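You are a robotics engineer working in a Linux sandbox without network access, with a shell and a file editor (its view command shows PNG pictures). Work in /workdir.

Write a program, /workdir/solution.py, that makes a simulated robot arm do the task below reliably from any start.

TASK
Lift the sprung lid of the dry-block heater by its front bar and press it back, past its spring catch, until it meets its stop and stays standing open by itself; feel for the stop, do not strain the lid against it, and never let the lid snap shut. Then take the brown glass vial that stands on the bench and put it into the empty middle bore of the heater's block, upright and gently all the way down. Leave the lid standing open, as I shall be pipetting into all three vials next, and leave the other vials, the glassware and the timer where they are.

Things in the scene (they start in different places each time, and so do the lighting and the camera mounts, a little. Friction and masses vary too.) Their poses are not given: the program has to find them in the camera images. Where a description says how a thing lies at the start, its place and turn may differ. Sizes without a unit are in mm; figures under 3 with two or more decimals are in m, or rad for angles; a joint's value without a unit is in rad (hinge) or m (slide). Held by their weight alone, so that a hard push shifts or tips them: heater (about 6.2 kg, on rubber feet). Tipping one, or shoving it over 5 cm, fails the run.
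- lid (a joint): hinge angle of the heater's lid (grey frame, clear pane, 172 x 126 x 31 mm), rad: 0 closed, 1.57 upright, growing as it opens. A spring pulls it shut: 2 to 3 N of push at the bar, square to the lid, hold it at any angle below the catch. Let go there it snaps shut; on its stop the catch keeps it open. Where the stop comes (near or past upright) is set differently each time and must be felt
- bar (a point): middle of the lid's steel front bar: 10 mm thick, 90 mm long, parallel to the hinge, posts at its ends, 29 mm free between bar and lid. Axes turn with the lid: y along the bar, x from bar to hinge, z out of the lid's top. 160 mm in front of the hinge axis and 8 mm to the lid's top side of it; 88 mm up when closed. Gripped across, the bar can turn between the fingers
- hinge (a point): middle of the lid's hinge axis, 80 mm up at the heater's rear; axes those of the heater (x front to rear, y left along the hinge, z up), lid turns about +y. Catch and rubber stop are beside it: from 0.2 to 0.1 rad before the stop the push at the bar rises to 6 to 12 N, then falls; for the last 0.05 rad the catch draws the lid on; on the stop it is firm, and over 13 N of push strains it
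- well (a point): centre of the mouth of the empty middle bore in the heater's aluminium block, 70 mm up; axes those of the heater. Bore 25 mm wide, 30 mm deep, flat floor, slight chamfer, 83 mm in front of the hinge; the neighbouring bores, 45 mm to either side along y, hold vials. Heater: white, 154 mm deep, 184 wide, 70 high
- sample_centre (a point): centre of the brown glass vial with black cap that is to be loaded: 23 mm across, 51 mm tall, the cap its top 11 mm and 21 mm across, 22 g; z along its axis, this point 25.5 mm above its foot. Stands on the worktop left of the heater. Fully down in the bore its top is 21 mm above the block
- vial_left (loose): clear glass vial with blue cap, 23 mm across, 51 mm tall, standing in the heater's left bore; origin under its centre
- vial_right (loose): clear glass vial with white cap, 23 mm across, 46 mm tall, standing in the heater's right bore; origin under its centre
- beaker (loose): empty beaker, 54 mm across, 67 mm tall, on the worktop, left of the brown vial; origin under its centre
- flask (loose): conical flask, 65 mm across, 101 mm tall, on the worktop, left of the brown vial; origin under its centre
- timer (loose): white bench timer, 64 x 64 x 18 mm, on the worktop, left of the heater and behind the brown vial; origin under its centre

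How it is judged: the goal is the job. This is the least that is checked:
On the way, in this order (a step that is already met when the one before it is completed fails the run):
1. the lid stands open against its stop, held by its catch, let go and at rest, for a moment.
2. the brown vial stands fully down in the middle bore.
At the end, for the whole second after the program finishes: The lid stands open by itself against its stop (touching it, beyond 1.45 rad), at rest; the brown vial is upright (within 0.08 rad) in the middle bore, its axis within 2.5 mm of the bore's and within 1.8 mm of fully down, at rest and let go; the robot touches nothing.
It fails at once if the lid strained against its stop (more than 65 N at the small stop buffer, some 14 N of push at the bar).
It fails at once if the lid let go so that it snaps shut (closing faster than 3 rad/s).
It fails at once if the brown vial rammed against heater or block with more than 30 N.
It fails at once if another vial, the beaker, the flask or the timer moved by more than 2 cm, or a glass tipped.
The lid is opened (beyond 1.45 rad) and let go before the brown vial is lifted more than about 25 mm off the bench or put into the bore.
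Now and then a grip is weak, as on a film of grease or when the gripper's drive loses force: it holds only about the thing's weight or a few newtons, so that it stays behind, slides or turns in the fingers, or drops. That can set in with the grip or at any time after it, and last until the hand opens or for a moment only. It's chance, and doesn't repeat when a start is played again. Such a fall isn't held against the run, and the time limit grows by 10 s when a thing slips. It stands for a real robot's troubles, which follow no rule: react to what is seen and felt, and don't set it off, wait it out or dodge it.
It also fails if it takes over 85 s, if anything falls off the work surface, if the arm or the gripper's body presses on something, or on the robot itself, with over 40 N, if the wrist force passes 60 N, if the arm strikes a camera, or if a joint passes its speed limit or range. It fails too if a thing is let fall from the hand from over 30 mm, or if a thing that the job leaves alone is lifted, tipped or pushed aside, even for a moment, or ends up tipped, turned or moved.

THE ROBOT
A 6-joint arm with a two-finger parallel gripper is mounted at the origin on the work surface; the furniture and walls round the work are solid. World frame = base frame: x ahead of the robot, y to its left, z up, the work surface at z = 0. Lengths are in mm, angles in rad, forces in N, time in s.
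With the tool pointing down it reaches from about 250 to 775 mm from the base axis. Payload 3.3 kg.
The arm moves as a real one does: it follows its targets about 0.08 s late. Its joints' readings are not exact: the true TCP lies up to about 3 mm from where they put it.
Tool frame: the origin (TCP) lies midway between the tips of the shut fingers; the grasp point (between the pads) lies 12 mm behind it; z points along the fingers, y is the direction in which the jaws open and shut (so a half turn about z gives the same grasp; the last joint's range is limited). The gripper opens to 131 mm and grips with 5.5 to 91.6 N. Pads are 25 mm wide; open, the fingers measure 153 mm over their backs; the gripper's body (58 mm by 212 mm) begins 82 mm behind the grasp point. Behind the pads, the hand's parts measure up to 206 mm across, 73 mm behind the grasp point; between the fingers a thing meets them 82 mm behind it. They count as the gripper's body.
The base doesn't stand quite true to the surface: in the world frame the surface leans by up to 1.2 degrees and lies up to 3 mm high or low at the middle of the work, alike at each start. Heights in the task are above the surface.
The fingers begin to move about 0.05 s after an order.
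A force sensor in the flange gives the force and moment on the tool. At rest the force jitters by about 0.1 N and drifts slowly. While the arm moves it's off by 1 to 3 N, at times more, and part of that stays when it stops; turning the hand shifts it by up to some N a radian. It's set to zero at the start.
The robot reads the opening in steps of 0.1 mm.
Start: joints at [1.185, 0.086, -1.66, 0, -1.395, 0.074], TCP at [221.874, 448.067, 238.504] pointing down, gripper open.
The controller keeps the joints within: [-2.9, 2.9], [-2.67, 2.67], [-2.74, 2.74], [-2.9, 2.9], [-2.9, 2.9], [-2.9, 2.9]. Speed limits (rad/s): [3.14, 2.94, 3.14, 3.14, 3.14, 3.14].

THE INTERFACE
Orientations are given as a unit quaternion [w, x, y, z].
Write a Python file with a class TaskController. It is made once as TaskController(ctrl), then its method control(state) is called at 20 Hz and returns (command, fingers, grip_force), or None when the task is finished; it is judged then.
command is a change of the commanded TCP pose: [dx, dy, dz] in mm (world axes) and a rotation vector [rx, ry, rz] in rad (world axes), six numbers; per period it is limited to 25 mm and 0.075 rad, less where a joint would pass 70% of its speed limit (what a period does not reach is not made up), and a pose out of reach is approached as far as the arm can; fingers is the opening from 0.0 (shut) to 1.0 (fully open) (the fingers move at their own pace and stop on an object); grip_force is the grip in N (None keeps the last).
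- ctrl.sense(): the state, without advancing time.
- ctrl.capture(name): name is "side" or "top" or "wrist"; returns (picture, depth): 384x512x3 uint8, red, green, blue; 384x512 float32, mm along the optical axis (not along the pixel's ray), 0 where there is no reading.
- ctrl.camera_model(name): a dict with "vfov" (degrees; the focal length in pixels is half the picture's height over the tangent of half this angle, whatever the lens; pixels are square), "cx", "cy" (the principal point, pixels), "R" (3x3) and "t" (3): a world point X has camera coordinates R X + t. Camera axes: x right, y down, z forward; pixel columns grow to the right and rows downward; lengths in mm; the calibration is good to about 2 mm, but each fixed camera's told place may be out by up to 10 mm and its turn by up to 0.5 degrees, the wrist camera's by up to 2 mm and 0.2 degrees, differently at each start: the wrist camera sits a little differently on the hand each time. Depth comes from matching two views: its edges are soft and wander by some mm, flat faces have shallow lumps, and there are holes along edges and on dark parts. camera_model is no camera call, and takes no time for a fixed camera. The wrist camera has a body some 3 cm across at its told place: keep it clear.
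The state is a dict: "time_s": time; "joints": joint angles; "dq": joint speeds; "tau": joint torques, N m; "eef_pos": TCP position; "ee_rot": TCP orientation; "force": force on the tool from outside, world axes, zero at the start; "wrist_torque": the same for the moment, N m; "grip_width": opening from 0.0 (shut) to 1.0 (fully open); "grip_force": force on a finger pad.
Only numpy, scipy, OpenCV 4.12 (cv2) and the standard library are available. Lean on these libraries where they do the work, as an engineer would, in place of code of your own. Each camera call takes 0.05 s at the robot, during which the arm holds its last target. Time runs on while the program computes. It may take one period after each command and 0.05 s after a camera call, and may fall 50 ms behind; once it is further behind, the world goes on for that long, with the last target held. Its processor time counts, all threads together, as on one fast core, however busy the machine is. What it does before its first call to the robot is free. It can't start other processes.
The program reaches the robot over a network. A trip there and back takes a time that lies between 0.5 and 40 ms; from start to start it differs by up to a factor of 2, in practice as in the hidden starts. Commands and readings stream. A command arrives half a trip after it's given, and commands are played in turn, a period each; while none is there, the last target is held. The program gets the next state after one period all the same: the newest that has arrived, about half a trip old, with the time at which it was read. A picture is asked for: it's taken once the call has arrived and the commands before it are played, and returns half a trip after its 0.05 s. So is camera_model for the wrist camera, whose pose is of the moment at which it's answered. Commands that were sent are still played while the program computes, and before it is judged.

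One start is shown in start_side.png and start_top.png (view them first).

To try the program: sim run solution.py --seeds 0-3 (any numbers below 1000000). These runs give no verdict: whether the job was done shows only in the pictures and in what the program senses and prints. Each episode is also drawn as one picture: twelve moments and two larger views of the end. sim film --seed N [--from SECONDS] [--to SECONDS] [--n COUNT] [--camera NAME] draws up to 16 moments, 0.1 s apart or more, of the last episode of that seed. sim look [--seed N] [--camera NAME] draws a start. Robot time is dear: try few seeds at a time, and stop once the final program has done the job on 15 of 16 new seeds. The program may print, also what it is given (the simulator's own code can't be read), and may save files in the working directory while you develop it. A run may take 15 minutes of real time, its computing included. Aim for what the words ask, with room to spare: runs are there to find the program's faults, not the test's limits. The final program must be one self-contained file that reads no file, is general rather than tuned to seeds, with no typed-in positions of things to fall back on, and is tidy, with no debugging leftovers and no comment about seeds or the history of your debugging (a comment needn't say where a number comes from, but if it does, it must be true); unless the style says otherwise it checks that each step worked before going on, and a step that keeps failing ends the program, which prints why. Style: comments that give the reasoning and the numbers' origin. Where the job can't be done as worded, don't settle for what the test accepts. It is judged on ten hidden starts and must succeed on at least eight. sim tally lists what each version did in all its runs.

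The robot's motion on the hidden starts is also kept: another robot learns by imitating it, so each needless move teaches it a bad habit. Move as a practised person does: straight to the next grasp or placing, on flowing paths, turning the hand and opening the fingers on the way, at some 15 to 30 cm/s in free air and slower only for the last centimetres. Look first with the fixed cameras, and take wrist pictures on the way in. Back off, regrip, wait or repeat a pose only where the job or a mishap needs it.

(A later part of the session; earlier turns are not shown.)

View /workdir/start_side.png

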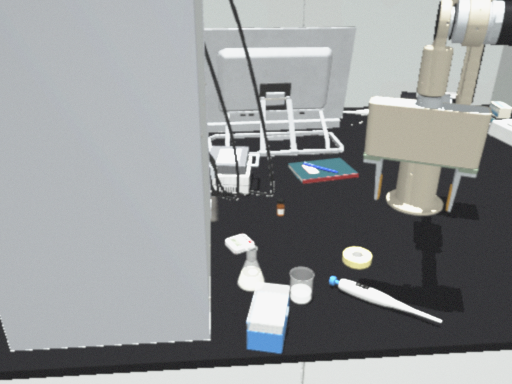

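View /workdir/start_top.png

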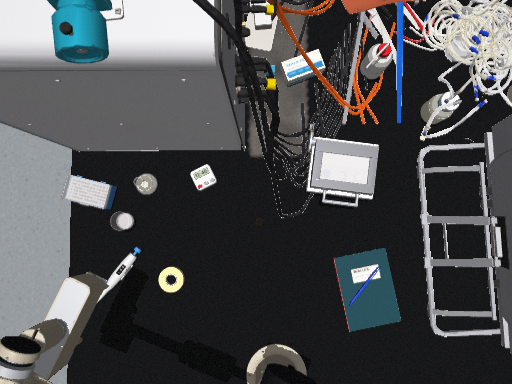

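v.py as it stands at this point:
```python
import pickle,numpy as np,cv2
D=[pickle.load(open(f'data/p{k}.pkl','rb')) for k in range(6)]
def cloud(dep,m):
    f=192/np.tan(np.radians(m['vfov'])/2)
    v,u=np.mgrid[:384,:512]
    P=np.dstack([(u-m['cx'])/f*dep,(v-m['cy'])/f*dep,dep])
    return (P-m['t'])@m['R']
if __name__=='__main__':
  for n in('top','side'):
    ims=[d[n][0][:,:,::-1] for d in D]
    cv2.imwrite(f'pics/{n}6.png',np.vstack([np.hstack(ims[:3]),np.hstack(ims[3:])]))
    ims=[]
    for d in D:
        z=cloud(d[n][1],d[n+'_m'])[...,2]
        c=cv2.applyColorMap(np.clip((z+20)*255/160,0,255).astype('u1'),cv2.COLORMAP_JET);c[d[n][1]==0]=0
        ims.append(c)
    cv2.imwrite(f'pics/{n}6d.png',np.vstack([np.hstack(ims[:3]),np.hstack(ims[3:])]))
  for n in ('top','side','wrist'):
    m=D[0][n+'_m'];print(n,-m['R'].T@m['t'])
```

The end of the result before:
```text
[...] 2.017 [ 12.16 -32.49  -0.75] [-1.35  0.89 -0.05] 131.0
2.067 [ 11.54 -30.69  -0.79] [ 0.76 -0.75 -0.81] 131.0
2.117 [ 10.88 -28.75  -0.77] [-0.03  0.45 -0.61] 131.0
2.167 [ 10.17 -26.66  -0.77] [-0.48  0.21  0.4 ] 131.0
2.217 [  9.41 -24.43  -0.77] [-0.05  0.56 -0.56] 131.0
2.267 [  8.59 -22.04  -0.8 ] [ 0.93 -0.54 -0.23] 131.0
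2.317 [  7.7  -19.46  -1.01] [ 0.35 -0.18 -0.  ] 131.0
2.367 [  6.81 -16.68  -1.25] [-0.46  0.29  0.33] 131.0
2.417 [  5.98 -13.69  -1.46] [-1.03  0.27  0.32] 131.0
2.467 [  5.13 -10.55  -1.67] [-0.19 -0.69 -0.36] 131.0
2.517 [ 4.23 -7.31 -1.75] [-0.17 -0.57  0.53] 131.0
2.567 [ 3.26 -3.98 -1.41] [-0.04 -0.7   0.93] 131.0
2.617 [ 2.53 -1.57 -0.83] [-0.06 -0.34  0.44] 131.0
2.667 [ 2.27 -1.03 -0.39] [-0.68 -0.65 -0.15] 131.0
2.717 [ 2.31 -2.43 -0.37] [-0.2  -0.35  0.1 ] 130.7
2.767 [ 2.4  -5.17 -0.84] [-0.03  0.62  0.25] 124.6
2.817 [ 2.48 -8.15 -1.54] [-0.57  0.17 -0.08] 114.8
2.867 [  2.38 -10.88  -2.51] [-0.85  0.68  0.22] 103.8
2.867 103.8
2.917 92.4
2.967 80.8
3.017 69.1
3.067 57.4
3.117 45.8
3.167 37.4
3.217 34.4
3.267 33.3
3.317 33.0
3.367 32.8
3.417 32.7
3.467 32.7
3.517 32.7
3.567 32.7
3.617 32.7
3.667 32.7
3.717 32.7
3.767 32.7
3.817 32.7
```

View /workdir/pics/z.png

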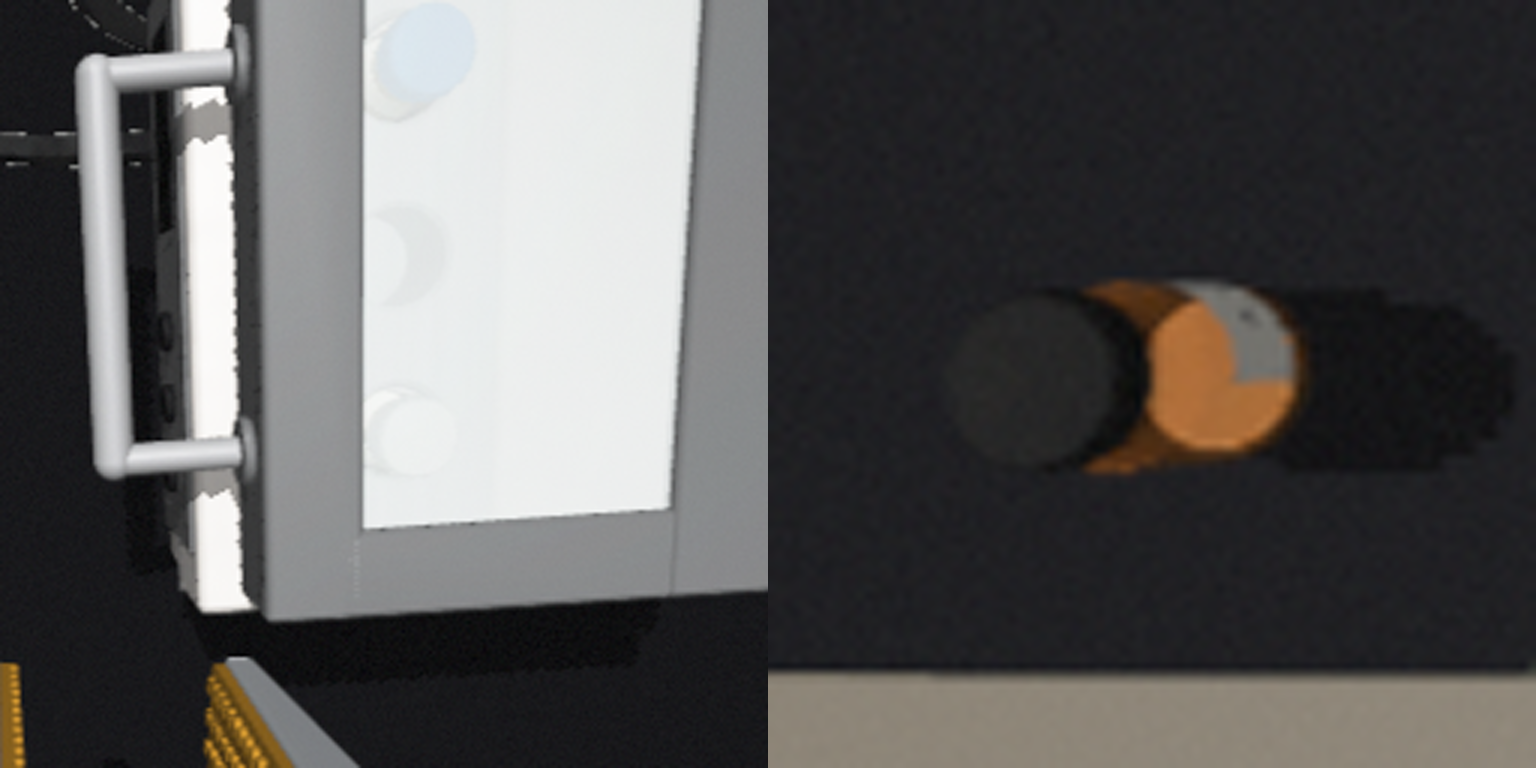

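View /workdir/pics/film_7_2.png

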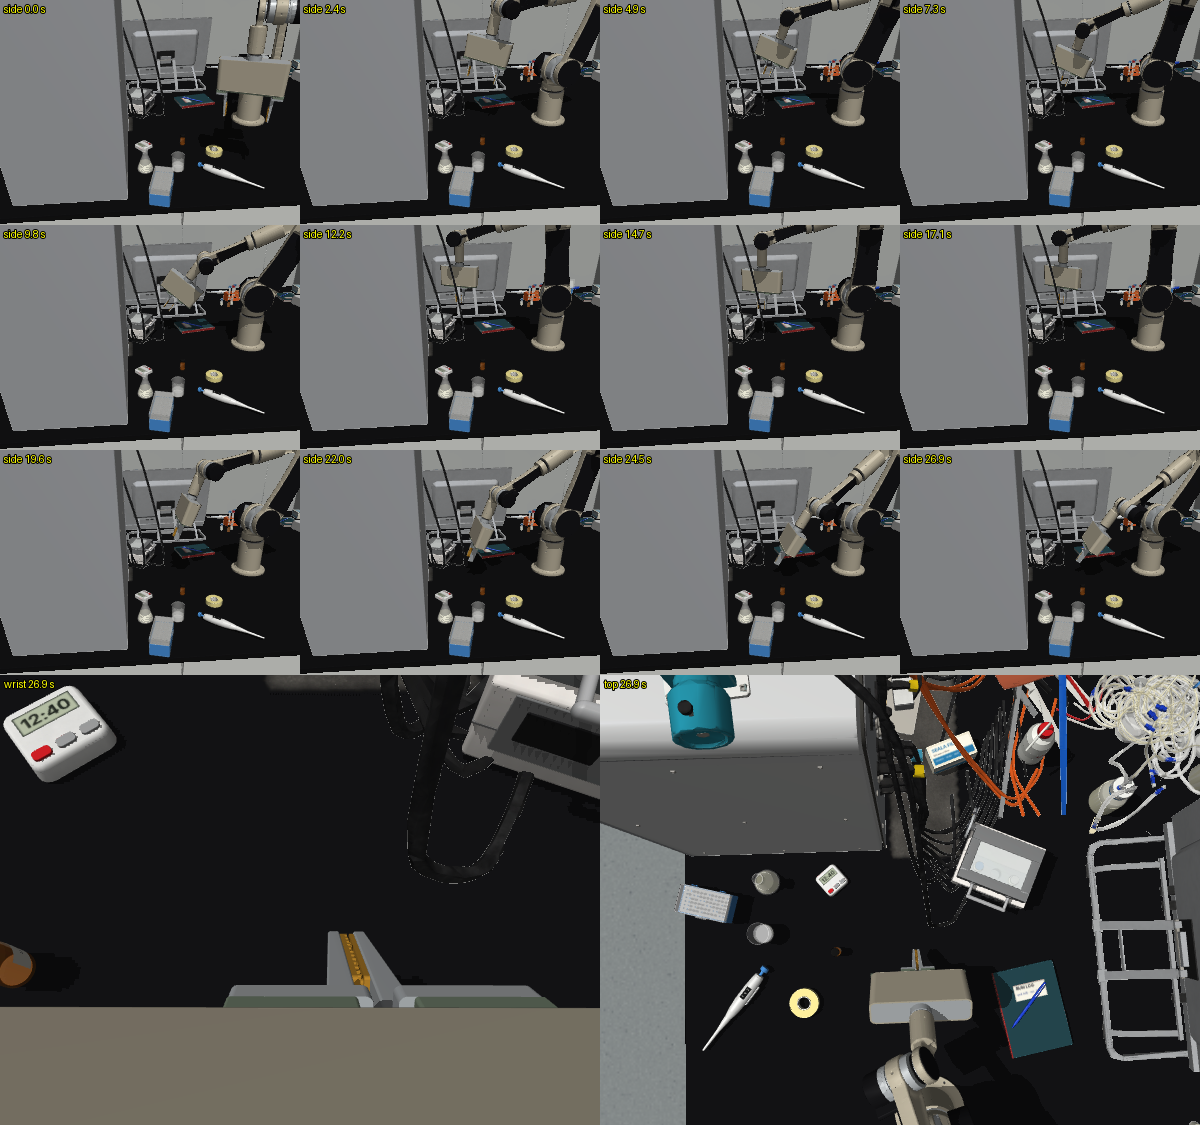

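```bash
cd /workdir; cat > v6.py <<'E'
import pickle,numpy as np,cv2,time
from scipy.spatial.transform import Rotation as Rot
from scipy.optimize import least_squares
from v import cloud
np.set_printoptions(suppress=True,precision=2,linewidth=200)
log,pics=pickle.load(open('data/ex.pkl','rb'))
def sdf(q):
    x,y,z=q.T;y=abs(y)
    bar=np.sqrt((x+160)**2+np.maximum(y-45,0)**2+(z-8)**2)-5
    post=np.sqrt(np.maximum(-160-x,0)**2+(y-45)**2+(z-8)**2)-4.5
    d=np.c_[-126-x,y-86,z-TOP];box=np.linalg.norm(np.maximum(d,0),axis=1)+np.minimum(d.max(1),0)
    return np.minimum(np.minimum(bar,post),box)
TOP=23
out=[]
for i in (1,2,3,4,5,7,8,9):
    p=pics[i];P=cloud(p['im'][1],p['m'])[p['im'][1]>0];P=P[(P[:,2]>80)&(P[:,2]<112)]
    def loc(x,P): return Rot.from_euler('z',-x[3]).apply(P-x[:3])+[-160,0,8]
    x=np.array([505,-140,90,-.39]);q=loc(x,P);P0=P;P=P[(q[:,0]>-190)&(q[:,0]<-100)&(abs(q[:,1])<110)][::5]
    t=time.time()
    for sc in(8,1): x=least_squares(lambda x:sdf(loc(x,P)),x,loss='cauchy',f_scale=sc,x_scale=[1,1,1,.01]).x
    print(i,x,np.degrees(x[3]).round(2),len(P),time.time()-t)
    if i in(2,4,3):
        q=loc(x,P0);im=np.zeros((900,700,3),'u1')
        for a in q:
            cv2.circle(im,(int((a[0]+180)*3.5),int(350-a[1]*3.5)),0,(255,int(a[2]*10),0))
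            if abs(a[1])<35: cv2.circle(im,(int((a[0]+180)*3.5),int(850-a[2]*3.5)),0,(255,255,0))
        cv2.circle(im,(70,850-28),17,(0,0,255));cv2.rectangle(im,(189,850-int(TOP*3.5)),(630,880),(0,0,255));cv2.rectangle(im,(189,49),(630,651),(0,0,255));cv2.rectangle(im,(70,192),(189,508),(0,0,255))
        out.append(im)
cv2.imwrite('pics/z.png',np.hstack(out))
E
python3 v6.py
```

View /workdir/pics/z.png

```text
1 [ 496.6  -144.62   90.79   -0.41] -23.77 2317 0.061823129653930664
2 [ 496.32 -145.15   90.95   -0.42] -24.0 3297 0.05157136917114258
3 [ 495.57 -147.08   90.34   -0.42] -23.84 2632 0.03406715393066406
4 [ 496.47 -144.46   91.52   -0.42] -23.99 2730 0.03375411033630371
5 [ 494.77 -134.85   91.13   -0.42] -23.83 3035 0.03554797172546387
7 [ 493.84 -157.37   90.65   -0.43] -24.38 1822 0.025551795959472656
8 [ 494.63 -158.     90.87   -0.42] -24.25 2493 0.03278064727783203
9 [ 496.7  -144.4    91.56   -0.42] -24.16 2712 0.03238630294799805
```

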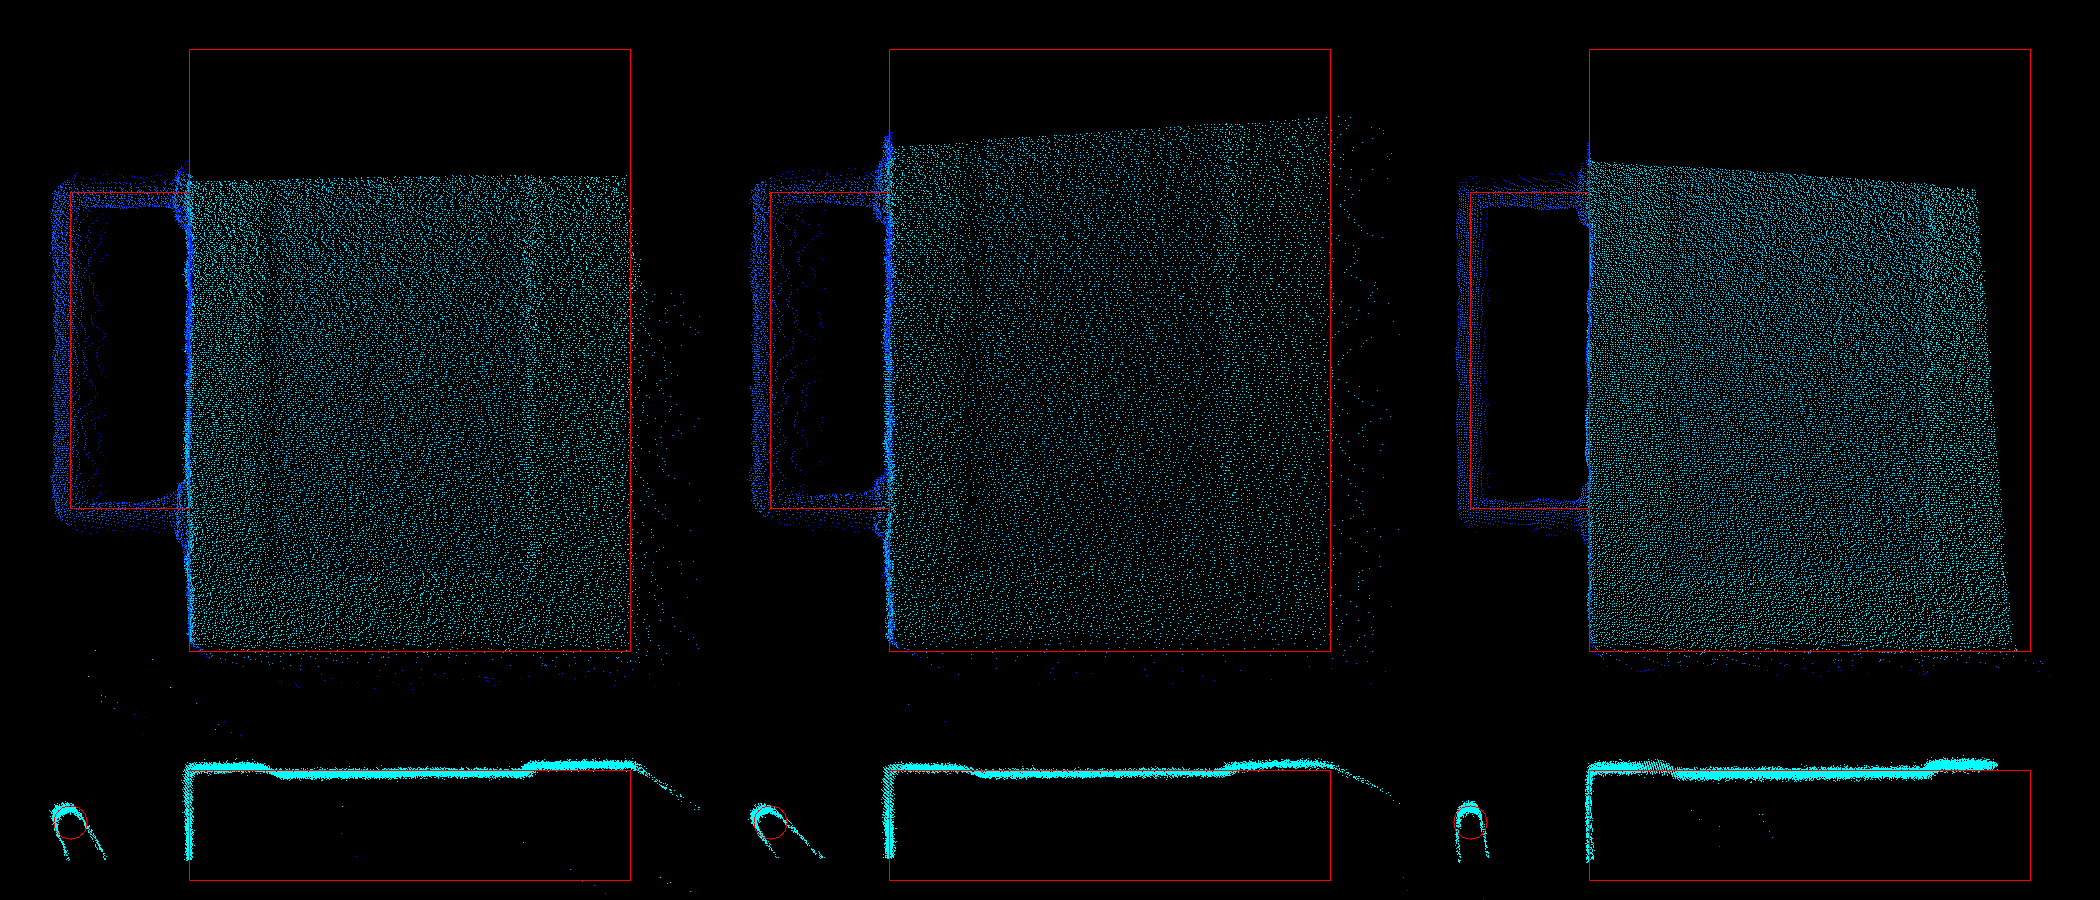

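```bash
cd /workdir; cat > solution.py <<'E'
"""Open the dry-block heater's lid to its stop, then load the brown vial into the middle bore."""
import cv2
import numpy as np
from scipy.optimize import least_squares
from scipy.spatial.transform import Rotation

cv2.setNumThreads(1)

DT = 0.05
JAW_SPAN = 131.0
PAD_DEPTH = 12.0
UP = np.array([0.0, 0.0, 1.0])
HINGE_HEIGHT = 80.0
BAR = np.array([-160.0, 0.0, 8.0])
WELL = np.array([-83.0, 0.0, -10.0])
LID_DEPTH, LID_WIDTH, LID_TOP = 126.0, 172.0, 24.0
VIAL_HEIGHT = 51.0
MM_PER_RAD = 200.0
WEIGHT = np.array([1, 1, 1, MM_PER_RAD, MM_PER_RAD, MM_PER_RAD])
ACCEL = 700.0


class Failed(Exception):
    pass


def unit(v):
    return v / np.linalg.norm(v)


def heading(angle):
    return np.array([np.cos(angle), np.sin(angle), 0.0])


def attitude(spin, toward, tilt, up=UP):
    lean = tilt * heading(toward - np.pi / 2) + np.cross(UP, up)
    return np.array([spin, lean[0], lean[1]])


def rotation(att):
    return Rotation.from_rotvec([att[1], att[2], 0]) * Rotation.from_euler("xz", [np.pi, att[0]])


def tool_rotation(state):
    return Rotation.from_quat(state["ee_rot"], scalar_first=True)


def rounded(points, radius):
    out = [points[0]]
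    u = np.linspace(0, 1, 16)[:, None]
    for i in range(1, len(points) - 1):
        a, b, c = points[i - 1:i + 2]
        back, ahead = np.linalg.norm(a - b), np.linalg.norm(c - b)
        cut = min(radius, back * (0.9 if i == 1 else 0.5), ahead * (0.7 if i == len(points) - 2 else 0.5))
        out.extend(b + cut * ((1 - u) ** 2 * unit(a - b) + u ** 2 * unit(c - b)))
    out = np.array(out + [points[-1]])
    s = np.r_[0, np.cumsum(np.linalg.norm(np.diff(out, axis=0), axis=1))]
    even = np.linspace(0, s[-1], int(s[-1] / 2) + 4)
    return even, np.column_stack([np.interp(even, s, column) for column in out.T])


def timed(points, radius, speed, first_speed, last_speed):
    s, path = rounded(points, radius)
    ds = s[1]
    bend = np.linalg.norm(np.diff(path, 2, axis=0), axis=1) / ds ** 2
    v2 = np.r_[first_speed ** 2, np.minimum(speed ** 2, 1.5 * ACCEL / (bend + 1e-9)), last_speed ** 2]
    ramp = 2 * ACCEL * s
    v2 = np.minimum(np.minimum.accumulate(v2 - ramp) + ramp,
                    np.minimum.accumulate((v2 + ramp)[::-1])[::-1] - ramp)
    v = np.sqrt(np.maximum(v2, 1.0))
    t = np.r_[0, np.cumsum(2 * ds / (v[1:] + v[:-1]))]
    ticks = np.linspace(0, t[-1], max(round(t[-1] / DT), 1) + 1)[1:]
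    return np.column_stack([np.interp(ticks, t, column) for column in path.T])


class View:
    def __init__(self, picture, depth, model):
        self.picture, self.depth = picture, depth
        self.focal = depth.shape[0] / 2 / np.tan(np.radians(model["vfov"]) / 2)
        self.centre = np.array([model["cx"], model["cy"]])
        self.R = np.asarray(model["R"])
        self.eye = -self.R.T @ model["t"]
        rows, cols = np.indices(depth.shape, dtype=np.float32)
        rays = np.dstack([(cols - self.centre[0]) / self.focal, (rows - self.centre[1]) / self.focal, np.ones_like(rows)])
        self.points = ((rays * depth[..., None]).reshape(-1, 3) @ self.R + self.eye).reshape(*depth.shape, 3)
        self.valid = depth > 0

    def cloud(self, stride=1):
        return self.points[::stride, ::stride][self.valid[::stride, ::stride]]

    def project(self, points):
        local = (points - self.eye) @ self.R.T
        return self.centre + self.focal * local[..., :2] / local[..., 2:]


class Plane:
    def __init__(self, points, level=0.0, bands=(25, 10, 5, 3, 2)):
        design = np.c_[points[:, :2], np.ones(len(points))]
        self.coef = np.array([0.0, 0.0, level])
        for band in bands:
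            near = np.abs(design @ self.coef - points[:, 2]) < band
            if near.sum() < 50:
                raise Failed("no flat surface where one should be")
            self.coef = np.linalg.lstsq(design[near], points[near, 2], rcond=None)[0]
        self.up = unit(np.r_[-self.coef[:2], 1])

    def height(self, points):
        return points[..., 2] - points[..., :2] @ self.coef[:2] - self.coef[2]

    def below(self, point):
        return point - self.height(point) * self.up


def find_bench(view):
    points = view.cloud(5)
    return Plane(points[np.hypot(points[:, 0], points[:, 1]) < 775])


class Heater:
    def __init__(self, bar, yaw, up):
        self.yaw, self.up = yaw, up
        self.y = unit(np.cross(up, heading(yaw)))
        self.x = np.cross(self.y, up)
        self.axes = np.array([self.x, self.y, up])
        self.hinge = bar - BAR @ self.axes

    def world(self, local):
        return self.hinge + np.asarray(local) @ self.axes

    def local(self, points):
        return (points - self.hinge) @ self.axes.T

    def bar(self, angle):
        return self.world(Rotation.from_euler("y", angle).apply(BAR))


def find_heater(view, bench):
    height = bench.height(view.points)
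    level = view.valid & (np.abs(height - HINGE_HEIGHT - LID_TOP) < 15) & (view.picture.min(axis=2) > 50)
    mask = cv2.morphologyEx(level.astype(np.uint8), cv2.MORPH_CLOSE, np.ones((3, 3)))
    mask = cv2.morphologyEx(mask, cv2.MORPH_OPEN, cv2.getStructuringElement(cv2.MORPH_ELLIPSE, (9, 9)))
    count, labels = cv2.connectedComponents(mask)
    best, best_misfit = None, 70.0
    for label in range(1, count):
        points = view.points[(labels == label) & level]
        if len(points) < 200:
            continue
        centre, size, degrees = cv2.minAreaRect(points[:, :2].astype(np.float32))
        misfit = abs(max(size) - LID_WIDTH) + abs(min(size) - LID_DEPTH)
        if misfit < best_misfit:
            best, best_misfit = (np.r_[centre, 0], np.radians(degrees + 90 * (size[0] > size[1]))), misfit
    if best is None:
        raise Failed("the top camera shows no heater with a closed lid")
    centre, yaw = best
    if heading(yaw) @ centre < 0:
        yaw += np.pi
    yaw = (yaw + np.pi) % (2 * np.pi) - np.pi
    bar = bench.below(centre) + (BAR[0] + LID_DEPTH / 2) * heading(yaw) + (HINGE_HEIGHT + BAR[2]) * bench.up
    return Heater(bar, yaw, bench.up)


def lid_distance(local):
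    x, y, z = local[:, 0], np.abs(local[:, 1]), local[:, 2]
    bar = np.sqrt((x - BAR[0]) ** 2 + np.maximum(y - 45, 0) ** 2 + (z - BAR[2]) ** 2) - 5
    post = np.sqrt(np.maximum(BAR[0] - x, 0) ** 2 + (y - 45) ** 2 + (z - BAR[2]) ** 2) - 4.5
    sides = np.c_[-LID_DEPTH - x, y - LID_WIDTH / 2, z - LID_TOP]
    frame = np.linalg.norm(np.maximum(sides, 0), axis=1) + np.minimum(sides.max(axis=1), 0)
    return np.minimum(np.minimum(bar, post), frame)


def fit_heater(view, guess):
    bench = find_bench(view)
    points = view.cloud(2)
    points = points[np.abs(bench.height(points) - 96) < 16]
    x = np.r_[bench.below(guess.bar(0)) + (HINGE_HEIGHT + BAR[2]) * bench.up, guess.yaw]
    for scale, rear in ((10, -90), (3, -110), (1, -112)):
        local = Heater(x[:3], x[3], bench.up).local(points)
        front = points[(local[:, 0] > -200) & (local[:, 0] < rear) & (np.abs(local[:, 1]) < 115)]
        if len(front) < 200:
            return None
        front = front[::len(front) // 600 + 1]
        fit = least_squares(lambda x: lid_distance(Heater(x[:3], x[3], bench.up).local(front)), x,
                            loss="cauchy", f_scale=scale, x_scale=[1, 1, 1, 0.01], xtol=1e-4, max_nfev=15)
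        x = fit.x
    heater = Heater(x[:3], x[3], bench.up)
    on_bar = (heater.local(front)[:, 0] < BAR[0] + 6) & (np.abs(fit.fun) < 1.5)
    return heater if on_bar.sum() > 25 and np.median(np.abs(fit.fun)) < 1.2 else None


def brown(view):
    return cv2.inRange(cv2.cvtColor(view.picture, cv2.COLOR_RGB2HSV), (7, 110, 35), (19, 255, 255)) > 0


def brown_spots(view):
    bench = find_bench(view)
    mask = brown(view)
    count, labels, stats, _ = cv2.connectedComponentsWithStats(cv2.dilate(mask.astype(np.uint8), np.ones((3, 3))))
    spots = []
    for label in range(1, count):
        col, row, width, height, _ = stats[label]
        box = np.s_[row:row + height, col:col + width]
        own = (labels[box] == label) & mask[box] & view.valid[box]
        if own.sum() < 4:
            continue
        point = np.median(view.points[box][own], axis=0)
        size = (max(width, height) - 2) * np.median(view.depth[box][own]) / view.focal
        if size < 60 and -10 < bench.height(point) < 50 and 250 < np.hypot(*point[:2]) < 775:
            spots.append((own.sum(), bench.below(point)))
    return spots


def vial_distance(points, foot, axis):
    along = (points - foot) @ axis
    across = np.linalg.norm(points - foot - along[:, None] * axis, axis=1)
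    sides = np.c_[across - np.where(along > 40, 10.5, 11.5), along - VIAL_HEIGHT, -along]
    return np.linalg.norm(np.maximum(sides, 0), axis=1) + np.minimum(sides.max(axis=1), 0)


def fit_vial(view, guess):
    bench = find_bench(view)
    points = view.cloud()
    points = points[np.linalg.norm(points[:, :2] - guess[:2], axis=1) < 40]
    top = points[np.abs(bench.height(points) - VIAL_HEIGHT) < 3]
    if len(top) < 40:
        return None
    centre = np.median(top, axis=0)
    for _ in range(3):
        cap = top[np.linalg.norm(top - centre, axis=1) < 14]
        centre = cap.mean(axis=0)
    print("cap", centre, len(cap), bench.height(centre))
    return centre - VIAL_HEIGHT * bench.up, bench.up


class TaskController:
    def __init__(self, ctrl):
        self.ctrl = ctrl
        self.state = ctrl.sense()
        self.fingers, self.grip = JAW_SPAN, 20.0
        self.speed = 0.0
        self.script = self.job()

    def control(self, state):
        self.state = state
        try:
            command = next(self.script)
        except StopIteration:
            return None
        except Failed as reason:
            print("Stopped:", reason)
            return None
        return command, self.fingers / JAW_SPAN, self.grip

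    @property
    def width(self):
        return self.state["grip_width"] * JAW_SPAN

    def step(self, pose):
        turn = rotation(pose[3:]) * rotation(self.pose[3:]).inv()
        command = np.r_[pose[:3] - self.pose[:3], turn.as_rotvec()]
        self.speed = np.linalg.norm((pose - self.pose) * WEIGHT) / DT
        self.pose = np.array(pose)
        return command

    def hold(self, seconds):
        for _ in range(round(seconds / DT)):
            yield self.step(self.pose)

    def move(self, *poses, speed=280.0, last_speed=0.0, radius=150.0):
        points = [self.pose * WEIGHT]
        for pose in poses:
            if np.linalg.norm(pose * WEIGHT - points[-1]) > 0.01:
                points.append(pose * WEIGHT)
        if len(points) < 2:
            return
        rest = self.state["force"]
        for pose in timed(points, radius, speed, self.speed, last_speed) / WEIGHT:
            if np.linalg.norm(self.state["force"] - rest) > 18:
                raise Failed("bumped")
            yield self.step(pose)

    def look(self, name):
        return View(*self.ctrl.capture(name), self.ctrl.camera_model(name))

    def look_from_wrist(self):
        before = self.state
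        picture, depth = self.ctrl.capture("wrist")
        after = self.state = self.ctrl.sense()
        share = np.clip(1 - 0.054 / (after["time_s"] - before["time_s"]), 0, 1)
        tcp = before["eef_pos"] + share * (after["eef_pos"] - before["eef_pos"])
        turn = (tool_rotation(after) * tool_rotation(before).inv()).as_rotvec()
        tool = Rotation.from_rotvec(share * turn) * tool_rotation(before)
        R = self.camera_R @ tool.as_matrix().T
        view = View(picture, depth, dict(self.lens, R=R, t=-R @ (tcp + tool.apply(self.camera_place))))
        view.tcp, view.tool = tcp, tool
        return view

    def survey(self):
        tool = tool_rotation(self.state)
        x = tool.apply([1, 0, 0])
        self.pose = np.r_[self.state["eef_pos"], np.arctan2(x[1], x[0]), 0, 0]
        self.lens = self.ctrl.camera_model("wrist")
        self.camera_R = self.lens["R"] @ tool.as_matrix()
        self.camera_place = tool.inv().apply(-self.lens["R"].T @ self.lens["t"] - self.state["eef_pos"])
        top, side = self.look("top"), self.look("side")
        self.bench = find_bench(top)
        self.heater = find_heater(top, self.bench)
        spots = brown_spots(top) + brown_spots(side)
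        print(spots)
        self.vial = max(spots, key=lambda s: s[0])[1]

    def bar_pose(self, angle, back=0.0):
        heater = self.heater
        att = attitude(heater.yaw - np.pi / 2, heater.yaw, np.interp(angle, [0.3, 1.1], [0.5, 0.15]), heater.up)
        return np.r_[heater.bar(angle) + (PAD_DEPTH - back) * rotation(att).apply(UP), att]

    def job(self):
        self.survey()
        self.fingers = 28
        stand = self.bar_pose(0, 120)
        via = (self.pose + self.bar_pose(0, 200)) / 2
        via[:2] = unit(via[:2]) * 370
        yield from self.move(via, self.bar_pose(0, 190), stand, last_speed=110, speed=330)
        view = self.look_from_wrist()
        yield from self.move(self.bar_pose(0, 110), speed=110, last_speed=110)
        heater = fit_heater(view, self.heater)
        print("bar", self.heater.bar(0), self.heater.yaw, heater.bar(0), heater.yaw)
        self.heater = heater
        yield from self.move(self.bar_pose(0, 60), self.bar_pose(0), speed=150)
        self.fingers, self.grip = 0, 20
        yield from self.hold(0.5)
        print("width", self.width, self.state["force"])
        give = np.zeros(2)
        angle, rate = 0.0, 0.0
        peak, low, phase, base = 0, 99, "lift", None
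        pushes = []
        while angle < 2.1:
            radial = unit(heater.bar(angle) - heater.hinge)
            tangent = np.cross(heater.y, radial)
            force = self.state["force"]
            push = -force @ tangent
            side = np.array([force @ radial, force @ heater.y])
            give = np.clip(give + 0.03 * (side - np.clip(side, -2, 2)), -6, 6)
            if angle > 1.15:
                if base is None:
                    base = push
                if push > peak:
                    peak = push
                if phase == "lift" and peak > base + 2 and push < peak - 2:
                    phase = "catch"
                if phase == "catch":
                    low = min(low, push)
                    if low < base - 1.5 and push > low + 5:
                        break
                if push > 14:
                    break
            want = (0.7 if angle < 1.05 else 0.12) if phase == "lift" else 0.025
            rate += np.clip(want - rate, -0.15, 0.1)
            angle += rate * DT
            self.note = (angle, push, *side, *give, phase)
            pose = self.bar_pose(angle)
            pose[:3] += give[0] * radial + give[1] * heater.y
            yield self.step(pose)
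        print("stop", angle, base, peak, low, push)
        yield from self.hold(0.3)
        self.fingers = 34
        yield from self.hold(0.4)
        att = attitude(0, 0, 0.3)
        above = np.r_[self.vial + [-35, 0, 150], att]
        out = self.bar_pose(angle, 50)
        via = np.r_[400, heater.hinge[1], 290, (out[3:] + att) / 2]
        via2 = np.r_[400, 50, 220, att]
        self.fingers = 45
        yield from self.move(out, via, via2, above, last_speed=80)
        view = self.look_from_wrist()
        foot, up = fit_vial(view, self.vial)
        print("vial", self.vial, foot)
        att = attitude(0, 0, 0.3, up)
        grasp = np.r_[foot + 43 * up + [2, 0, 0], att]
        yield from self.move(grasp + [-8, 0, 45, 0, 0, 0], grasp, speed=150)
        yield from self.hold(0.2)
        self.look_from_wrist()
        self.fingers = 0
        yield from self.hold(0.6)
        print("width", self.width, self.state["force"])
        self.look_from_wrist()
        self.look("top")
        att = attitude(heater.yaw, heater.yaw, 0.3, heater.up)
        well = heater.world(WELL)
        hover = np.r_[well - 40 * heater.x + (43 + 25) * heater.up, att]
        yield from self.move(grasp + [0, 0, 50, 0, 0, 0], np.r_[420, 20, 150, att], hover + np.r_[-50 * heater.x + 10 * UP, 0, 0, 0], hover)
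        yield from self.hold(0.4)
        self.look_from_wrist()
        yield from self.move(hover + np.r_[-15 * UP, 0, 0, 0])
        yield from self.hold(0.4)
        self.look_from_wrist()
        yield from self.move(hover + np.r_[40 * heater.x - 15 * UP, 0, 0, 0])
        yield from self.hold(0.4)
        self.look_from_wrist()
        rest = self.state["force"]
        for i in range(90):
            if np.linalg.norm(self.state["force"] - rest) > 5:
                break
            yield self.step(self.pose - np.r_[0.5 * heater.up, 0, 0, 0])
        print("down", i, self.state["force"] - rest)
        yield from self.hold(0.4)
        self.look_from_wrist()
E
cat > wrap.txt <<'E'

import pickle as _pk, time as _tm, traceback as _tb
_Base = TaskController
class TaskController(_Base):
    def __init__(s, ctrl):
        s._log=[]; s._pics=[]; s.note=None
        _Base.__init__(s, ctrl)
    def _keep(s,name,v):
        s._pics.append(dict(name=name,t=s.state['time_s'],picture=v.picture,depth=v.depth,model=dict(vfov=2*np.degrees(np.arctan(192/v.focal)),cx=v.centre[0],cy=v.centre[1],R=v.R,t=-v.R@v.eye),tcp=getattr(v,'tcp',None),tool=getattr(v,'tool',None),heater=(s.heater.bar(0),s.heater.yaw,s.heater.up) if hasattr(s,'heater') else None,vial=getattr(s,'vial',None),width=s.width)); return v
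    def look(s,name): return s._keep(name,_Base.look(s,name))
    def look_from_wrist(s): return s._keep('wrist',_Base.look_from_wrist(s))
    def control(s, st):
        t=_tm.process_time()
        try: r=_Base.control(s, st)
        except Exception: print(_tb.format_exc()); r=None
        g=s.script; names=[]
        while g is not None and getattr(g,'gi_frame',None): names.append(g.gi_code.co_name); fr=g.gi_frame; g=g.gi_yieldfrom
        loc={k:(float(v) if not isinstance(v,str) else v) for k,v in fr.f_locals.items() if isinstance(v,(float,str,np.floating))} if names else {}
        s._log.append(dict(st,pose=s.pose.copy(),note=s.note,fingers=s.fingers,cpu=_tm.process_time()-t,where='/'.join(names[1:]),loc=loc)); s.note=None
        if r is None:
            key='%d'%(abs(s.ctrl.camera_model('top')['t'][0])*1000)+'_%d'%(_tm.time()%100000)
            _pk.dump((s._log,s._pics),open('/workdir/data/r%s.pkl'%key,'wb')); print('saved r'+key)
        return r
E
cat > dev.sh <<'E'
cd /workdir; cat solution.py wrap.txt > dev.py; sim run dev.py --seeds $1
E
cat > t1.py <<'E'
from solution import *
import pickle,time
np.set_printoptions(suppress=True,precision=2,linewidth=200)
for k in range(6):
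    d=pickle.load(open(f'data/p{k}.pkl','rb'));t=time.time()
    top=View(*d['top'],d['top_m']);side=View(*d['side'],d['side_m']);b=find_bench(top);h=find_heater(top,b)
    print(h.bar(0),h.yaw,brown_spots(top),brown_spots(side),time.time()-t)
log,pics=pickle.load(open('data/ex.pkl','rb'))
for i in (1,2,3,4,9):
  for off in([0,0,0],[18,18,.08],[-18,18,-.08],[18,-18,0],[-18,-18,.08]):
    t=time.time();v=View(*pics[i]['im'],pics[i]['m']);t1=time.time();h=fit_heater(v,Heater(np.array([496+off[0],-145+off[1],88.]),-.42+off[2],UP));print(i,h and (h.bar(0),h.yaw),t1-t,time.time()-t1)
print(fit_vial(View(*pics[10]['im'],pics[10]['m']),np.array([407,225,0.])))
E
python3 t1.py
```

```text
[ 441.21 -103.03  100.06] -0.16294378024178968 [(np.int64(17), array([493.69, 142.42,   7.68]))] [(np.int64(59), array([498.17, 163.37,   7.72]))] 0.03392291069030762
[445.88 -94.27  87.24] 0.0430095106501831 [(np.int64(26), array([579.05, 200.62,  -1.88]))] [(np.int64(84), array([594.51, 198.99,  -0.68]))] 0.021853208541870117
[ 450.82 -213.32   92.93] -0.4782326253771263 [(np.int64(14), array([460.67,  19.85,   1.89]))] [(np.int64(33), array([458.22,  20.15,  -8.7 ])), (np.int64(6), array([457.56,  37.06,  -8.84]))] 0.019513607025146484
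[ 508.9  -140.86   96.52] -0.3760577869951458 [(np.int64(17), array([404.98, 214.7 ,   4.39]))] [(np.int64(119), array([407.73, 234.19, -10.45]))] 0.018796205520629883
[ 424.76 -224.42   80.02] -0.2961122210740026 [(np.int64(9), array([512.71,  19.01, -10.86]))] [(np.int64(89), array([522.33,  21.54,  -2.36]))] 0.023068904876708984
[ 435.28 -227.08   78.95] -0.42408403567114483 [(np.int64(14), array([419.76, 182.53, -13.75]))] [(np.int64(94), array([430.29, 193.27,  -4.29]))] 0.022144794464111328
1 (array([ 495.59, -146.74,   89.86]), np.float64(-0.4141437447085392)) 0.007359027862548828 0.018497943878173828
1 (array([ 495.59, -146.74,   89.86]), np.float64(-0.4141438596060031)) 0.003712177276611328 0.017632007598876953
1 None 0.003661632537841797 0.022444486618041992
1 (array([ 496.07, -145.95,   89.91]), np.float64(-0.41290070404073353)) 0.005410909652709961 0.015525579452514648
1 (array([ 495.77, -146.3 ,   89.77]), np.float64(-0.41423841072928586)) 0.003311634063720703 0.01679515838623047
2 (array([ 495.87, -146.13,   90.02]), np.float64(-0.41697594854644343)) 0.0037276744842529297 0.015378713607788086
2 (array([ 496.11, -145.59,   90.  ]), np.float64(-0.4171391215269224)) 0.0032868385314941406 0.018669605255126953
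2 None 0.005774259567260742 0.018965482711791992
2 (array([ 496.11, -145.59,   90.  ]), np.float64(-0.41713930124604504)) 0.003625631332397461 0.018774032592773438
2 (array([ 496.11, -145.59,   90.  ]), np.float64(-0.4171403408713224)) 0.0054171085357666016 0.018593311309814453
3 (array([ 495.69, -146.61,   89.42]), np.float64(-0.4131475576486741)) 0.003237009048461914 0.013993024826049805
3 (array([ 495.67, -146.64,   89.43]), np.float64(-0.41402306290009583)) 0.003815174102783203 0.016219139099121094
3 None 0.0036895275115966797 0.01966714859008789
3 (array([ 495.69, -146.61,   89.42]), np.float64(-0.4131509959842197)) 0.006123065948486328 0.01642465591430664
3 (array([ 495.32, -147.34,   89.45]), np.float64(-0.41497612488849495)) 0.003526926040649414 0.015580177307128906
4 (array([ 496.34, -145.06,   90.67]), np.float64(-0.41857385684530213)) 0.005358457565307617 0.012956380844116211
4 (array([ 496.33, -145.08,   90.67]), np.float64(-0.41863893881734265)) 0.0034627914428710938 0.014510154724121094
4 None 0.005292177200317383 0.019483089447021484
4 (array([ 495.62, -146.41,   90.68]), np.float64(-0.4157606532541589)) 0.0032765865325927734 0.016783475875854492
4 (array([ 496.04, -145.51,   90.6 ]), np.float64(-0.4169495081457331)) 0.005097389221191406 0.015229463577270508
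9 (array([ 495.57, -146.68,   90.61]), np.float64(-0.42123865792954523)) 0.0033278465270996094 0.014741897583007812
9 (array([ 495.63, -146.91,   90.65]), np.float64(-0.41739500972388555)) 0.0038309097290039062 0.018861770629882812
9 None 0.0033121109008789062 0.02037501335144043
9 (array([ 495.95, -145.94,   90.55]), np.float64(-0.41945432624465545)) 0.005612850189208984 0.01647472381591797
9 (array([ 495.68, -146.5 ,   90.61]), np.float64(-0.4175809039054158)) 0.003625154495239258 0.017921924591064453
cap [390.81 217.46  48.23] 359 51.373524825088055
(array([390.86, 217.21,  -2.77]), array([-0.,  0.,  1.]))
```

```bash
cd /workdir; python3 - <<'E'
s=open('solution.py').read()
a=s.index("    x = np.r_[bench.below(guess.bar(0))"); b=s.index("    heater = Heater(x[:3], x[3], bench.up)\n    on_bar")
s=s[:a]+'''    guess = Heater(bench.below(guess.bar(0)) + (HINGE_HEIGHT + BAR[2]) * bench.up, guess.yaw, bench.up)
    local = guess.local(points)
    local = local[(np.abs(local[:, 0] + 130) < 80) & (np.abs(local[:, 1]) < 85)]
    top = local[(np.abs(local[:, 2] - LID_TOP) < 4) & (np.abs(local[:, 1]) < 40)]
    if len(top) < 100:
        return None
    edge = np.percentile(top[:, 0], 3)
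    handle = local[(local[:, 0] < edge - 15) & (np.abs(local[:, 2] - BAR[2] - 3) < 6)]
    if len(handle) < 30:
        return None
    x = np.r_[guess.world(BAR + [edge + LID_DEPTH, np.percentile(handle[:, 1], [3, 97]).mean(), 0]), guess.yaw]
    for scale in (4, 1):
        local = Heater(x[:3], x[3], bench.up).local(points)
        front = points[(np.abs(local[:, 0] + 145) < 33) & (np.abs(local[:, 1]) < 100)]
        front = front[::len(front) // 600 + 1]
        fit = least_squares(lambda x: lid_distance(Heater(x[:3], x[3], bench.up).local(front)), x,
                            loss="cauchy", f_scale=scale, x_scale=[1, 1, 1, 0.01], xtol=1e-5, max_nfev=15)
        x = fit.x
'''+s[b:]
open('solution.py','w').write(s)
E
python3 t1.py | tail -27 | cut -c1-100; sh dev.sh 2
```

```text
1 (array([ 495.92, -146.08,   89.82]), np.float64(-0.4132790381748747)) 0.005003690719604492 0.01456
1 (array([ 496.12, -145.65,   89.86]), np.float64(-0.41172536334359544)) 0.006356477737426758 0.0139
1 (array([ 496.07, -145.58,   89.79]), np.float64(-0.41309060544449)) 0.003428220748901367 0.0132253
1 (array([ 496.06, -145.54,   89.77]), np.float64(-0.4137807422453304)) 0.006707191467285156 0.01258
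1 (array([ 496.1 , -145.43,   89.77]), np.float64(-0.4140330287488943)) 0.0035071372985839844 0.0136
2 (array([ 496.11, -145.56,   90.01]), np.float64(-0.4180367460340926)) 0.006877899169921875 0.01246
2 (array([ 496.14, -145.52,   90.01]), np.float64(-0.4177656198374072)) 0.0033423900604248047 0.0121
2 (array([ 496.11, -145.55,   90.01]), np.float64(-0.41804692530521054)) 0.007018089294433594 0.0123
2 (array([ 495.97, -145.55,   89.99]), np.float64(-0.41652515222555386)) 0.0032236576080322266 0.011
2 (array([ 496.12, -145.58,   90.  ]), np.float64(-0.4171615728814599)) 0.005966901779174805 0.01301
3 (array([ 495.76, -146.42,   89.37]), np.float64(-0.4138469475635273)) 0.0032079219818115234 0.0110
3 (array([ 495.39, -147.07,   89.39]), np.float64(-0.4146993383297575)) 0.0065271854400634766 0.0131
3 (array([ 495.31, -147.39,   89.36]), np.float64(-0.4146276272310519)) 0.003299713134765625 0.01529
3 (array([ 495.66, -146.57,   89.41]), np.float64(-0.4136980674064812)) 0.005627870559692383 0.01227
3 (array([ 495.32, -147.36,   89.45]), np.float64(-0.414968707731009)) 0.0032958984375 0.01380872726
4 (array([ 495.97, -145.36,   90.57]), np.float64(-0.41482607530091564)) 0.007162570953369141 0.0136
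4 (array([ 496.  , -145.58,   90.55]), np.float64(-0.4172791089279192)) 0.0038793087005615234 0.0201
4 (array([ 496.21, -145.27,   90.65]), np.float64(-0.41830859904224577)) 0.0065271854400634766 0.016
4 (array([ 495.96, -145.63,   90.66]), np.float64(-0.4166000060809618)) 0.0033996105194091797 0.0174
4 (array([ 496.41, -144.91,   90.69]), np.float64(-0.4204148694752543)) 0.006454944610595703 0.01528
9 (array([ 495.57, -146.76,   90.62]), np.float64(-0.4218328024940179)) 0.0033111572265625 0.0143079
9 (array([ 495.94, -145.83,   90.54]), np.float64(-0.41887529942049034)) 0.006754875183105469 0.0136
9 (array([ 496.44, -144.82,   90.56]), np.float64(-0.42070388698103856)) 0.003617525100708008 0.0162
9 (array([ 495.57, -146.76,   90.62]), np.float64(-0.4218326257043909)) 0.007059812545776367 0.01233
9 (array([ 496.23, -145.55,   90.6 ]), np.float64(-0.4185978414193628)) 0.003163576126098633 0.01668
cap [390.81 217.46  48.23] 359 51.373524825088055
(array([390.86, 217.21,  -2.77]), array([-0.,  0.,  1.]))
seed 2: ran (24.32 s)
  peaks (forces smoothed over 0.04 s; joint_speed as a share of its limit): {'wrist_N': 25.95, 'joint_speed': 0.34}
  printed:
    [(np.int64(20), array([403.23962839, 214.86882252,   4.27971022])), (np.int64(118), array([407.93977438, 234.63386448, -10.1830919 ]))]
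    bar [ 506.86834232 -141.00928077   96.57506016] -0.3668634896477556 [ 497.31524133 -139.44374394   90.29476182] -0.4201830040672677
    width 9.437033084311633 [-7.88521937  1.94777031 -2.42782483]
    stop 1.5600000000000007 5.697951660635105 14.361581590362688 99 14.361581590362688
    cap [388.12373994 216.03278654  47.92070658] 390 51.269369892245166
    vial [407.93977438 234.63386448 -10.1830919 ] [388.03956993 215.66848608  -3.07792281]
    width 20.63564567769477 [-1.07908856 -1.04496522  1.33882542]
    down 16 [-2.16695083  1.11224517  5.41635545]
    saved r76148_21291
seed 2 drawn, picture: /workdir/pics/film_8_2.png
1 run
```

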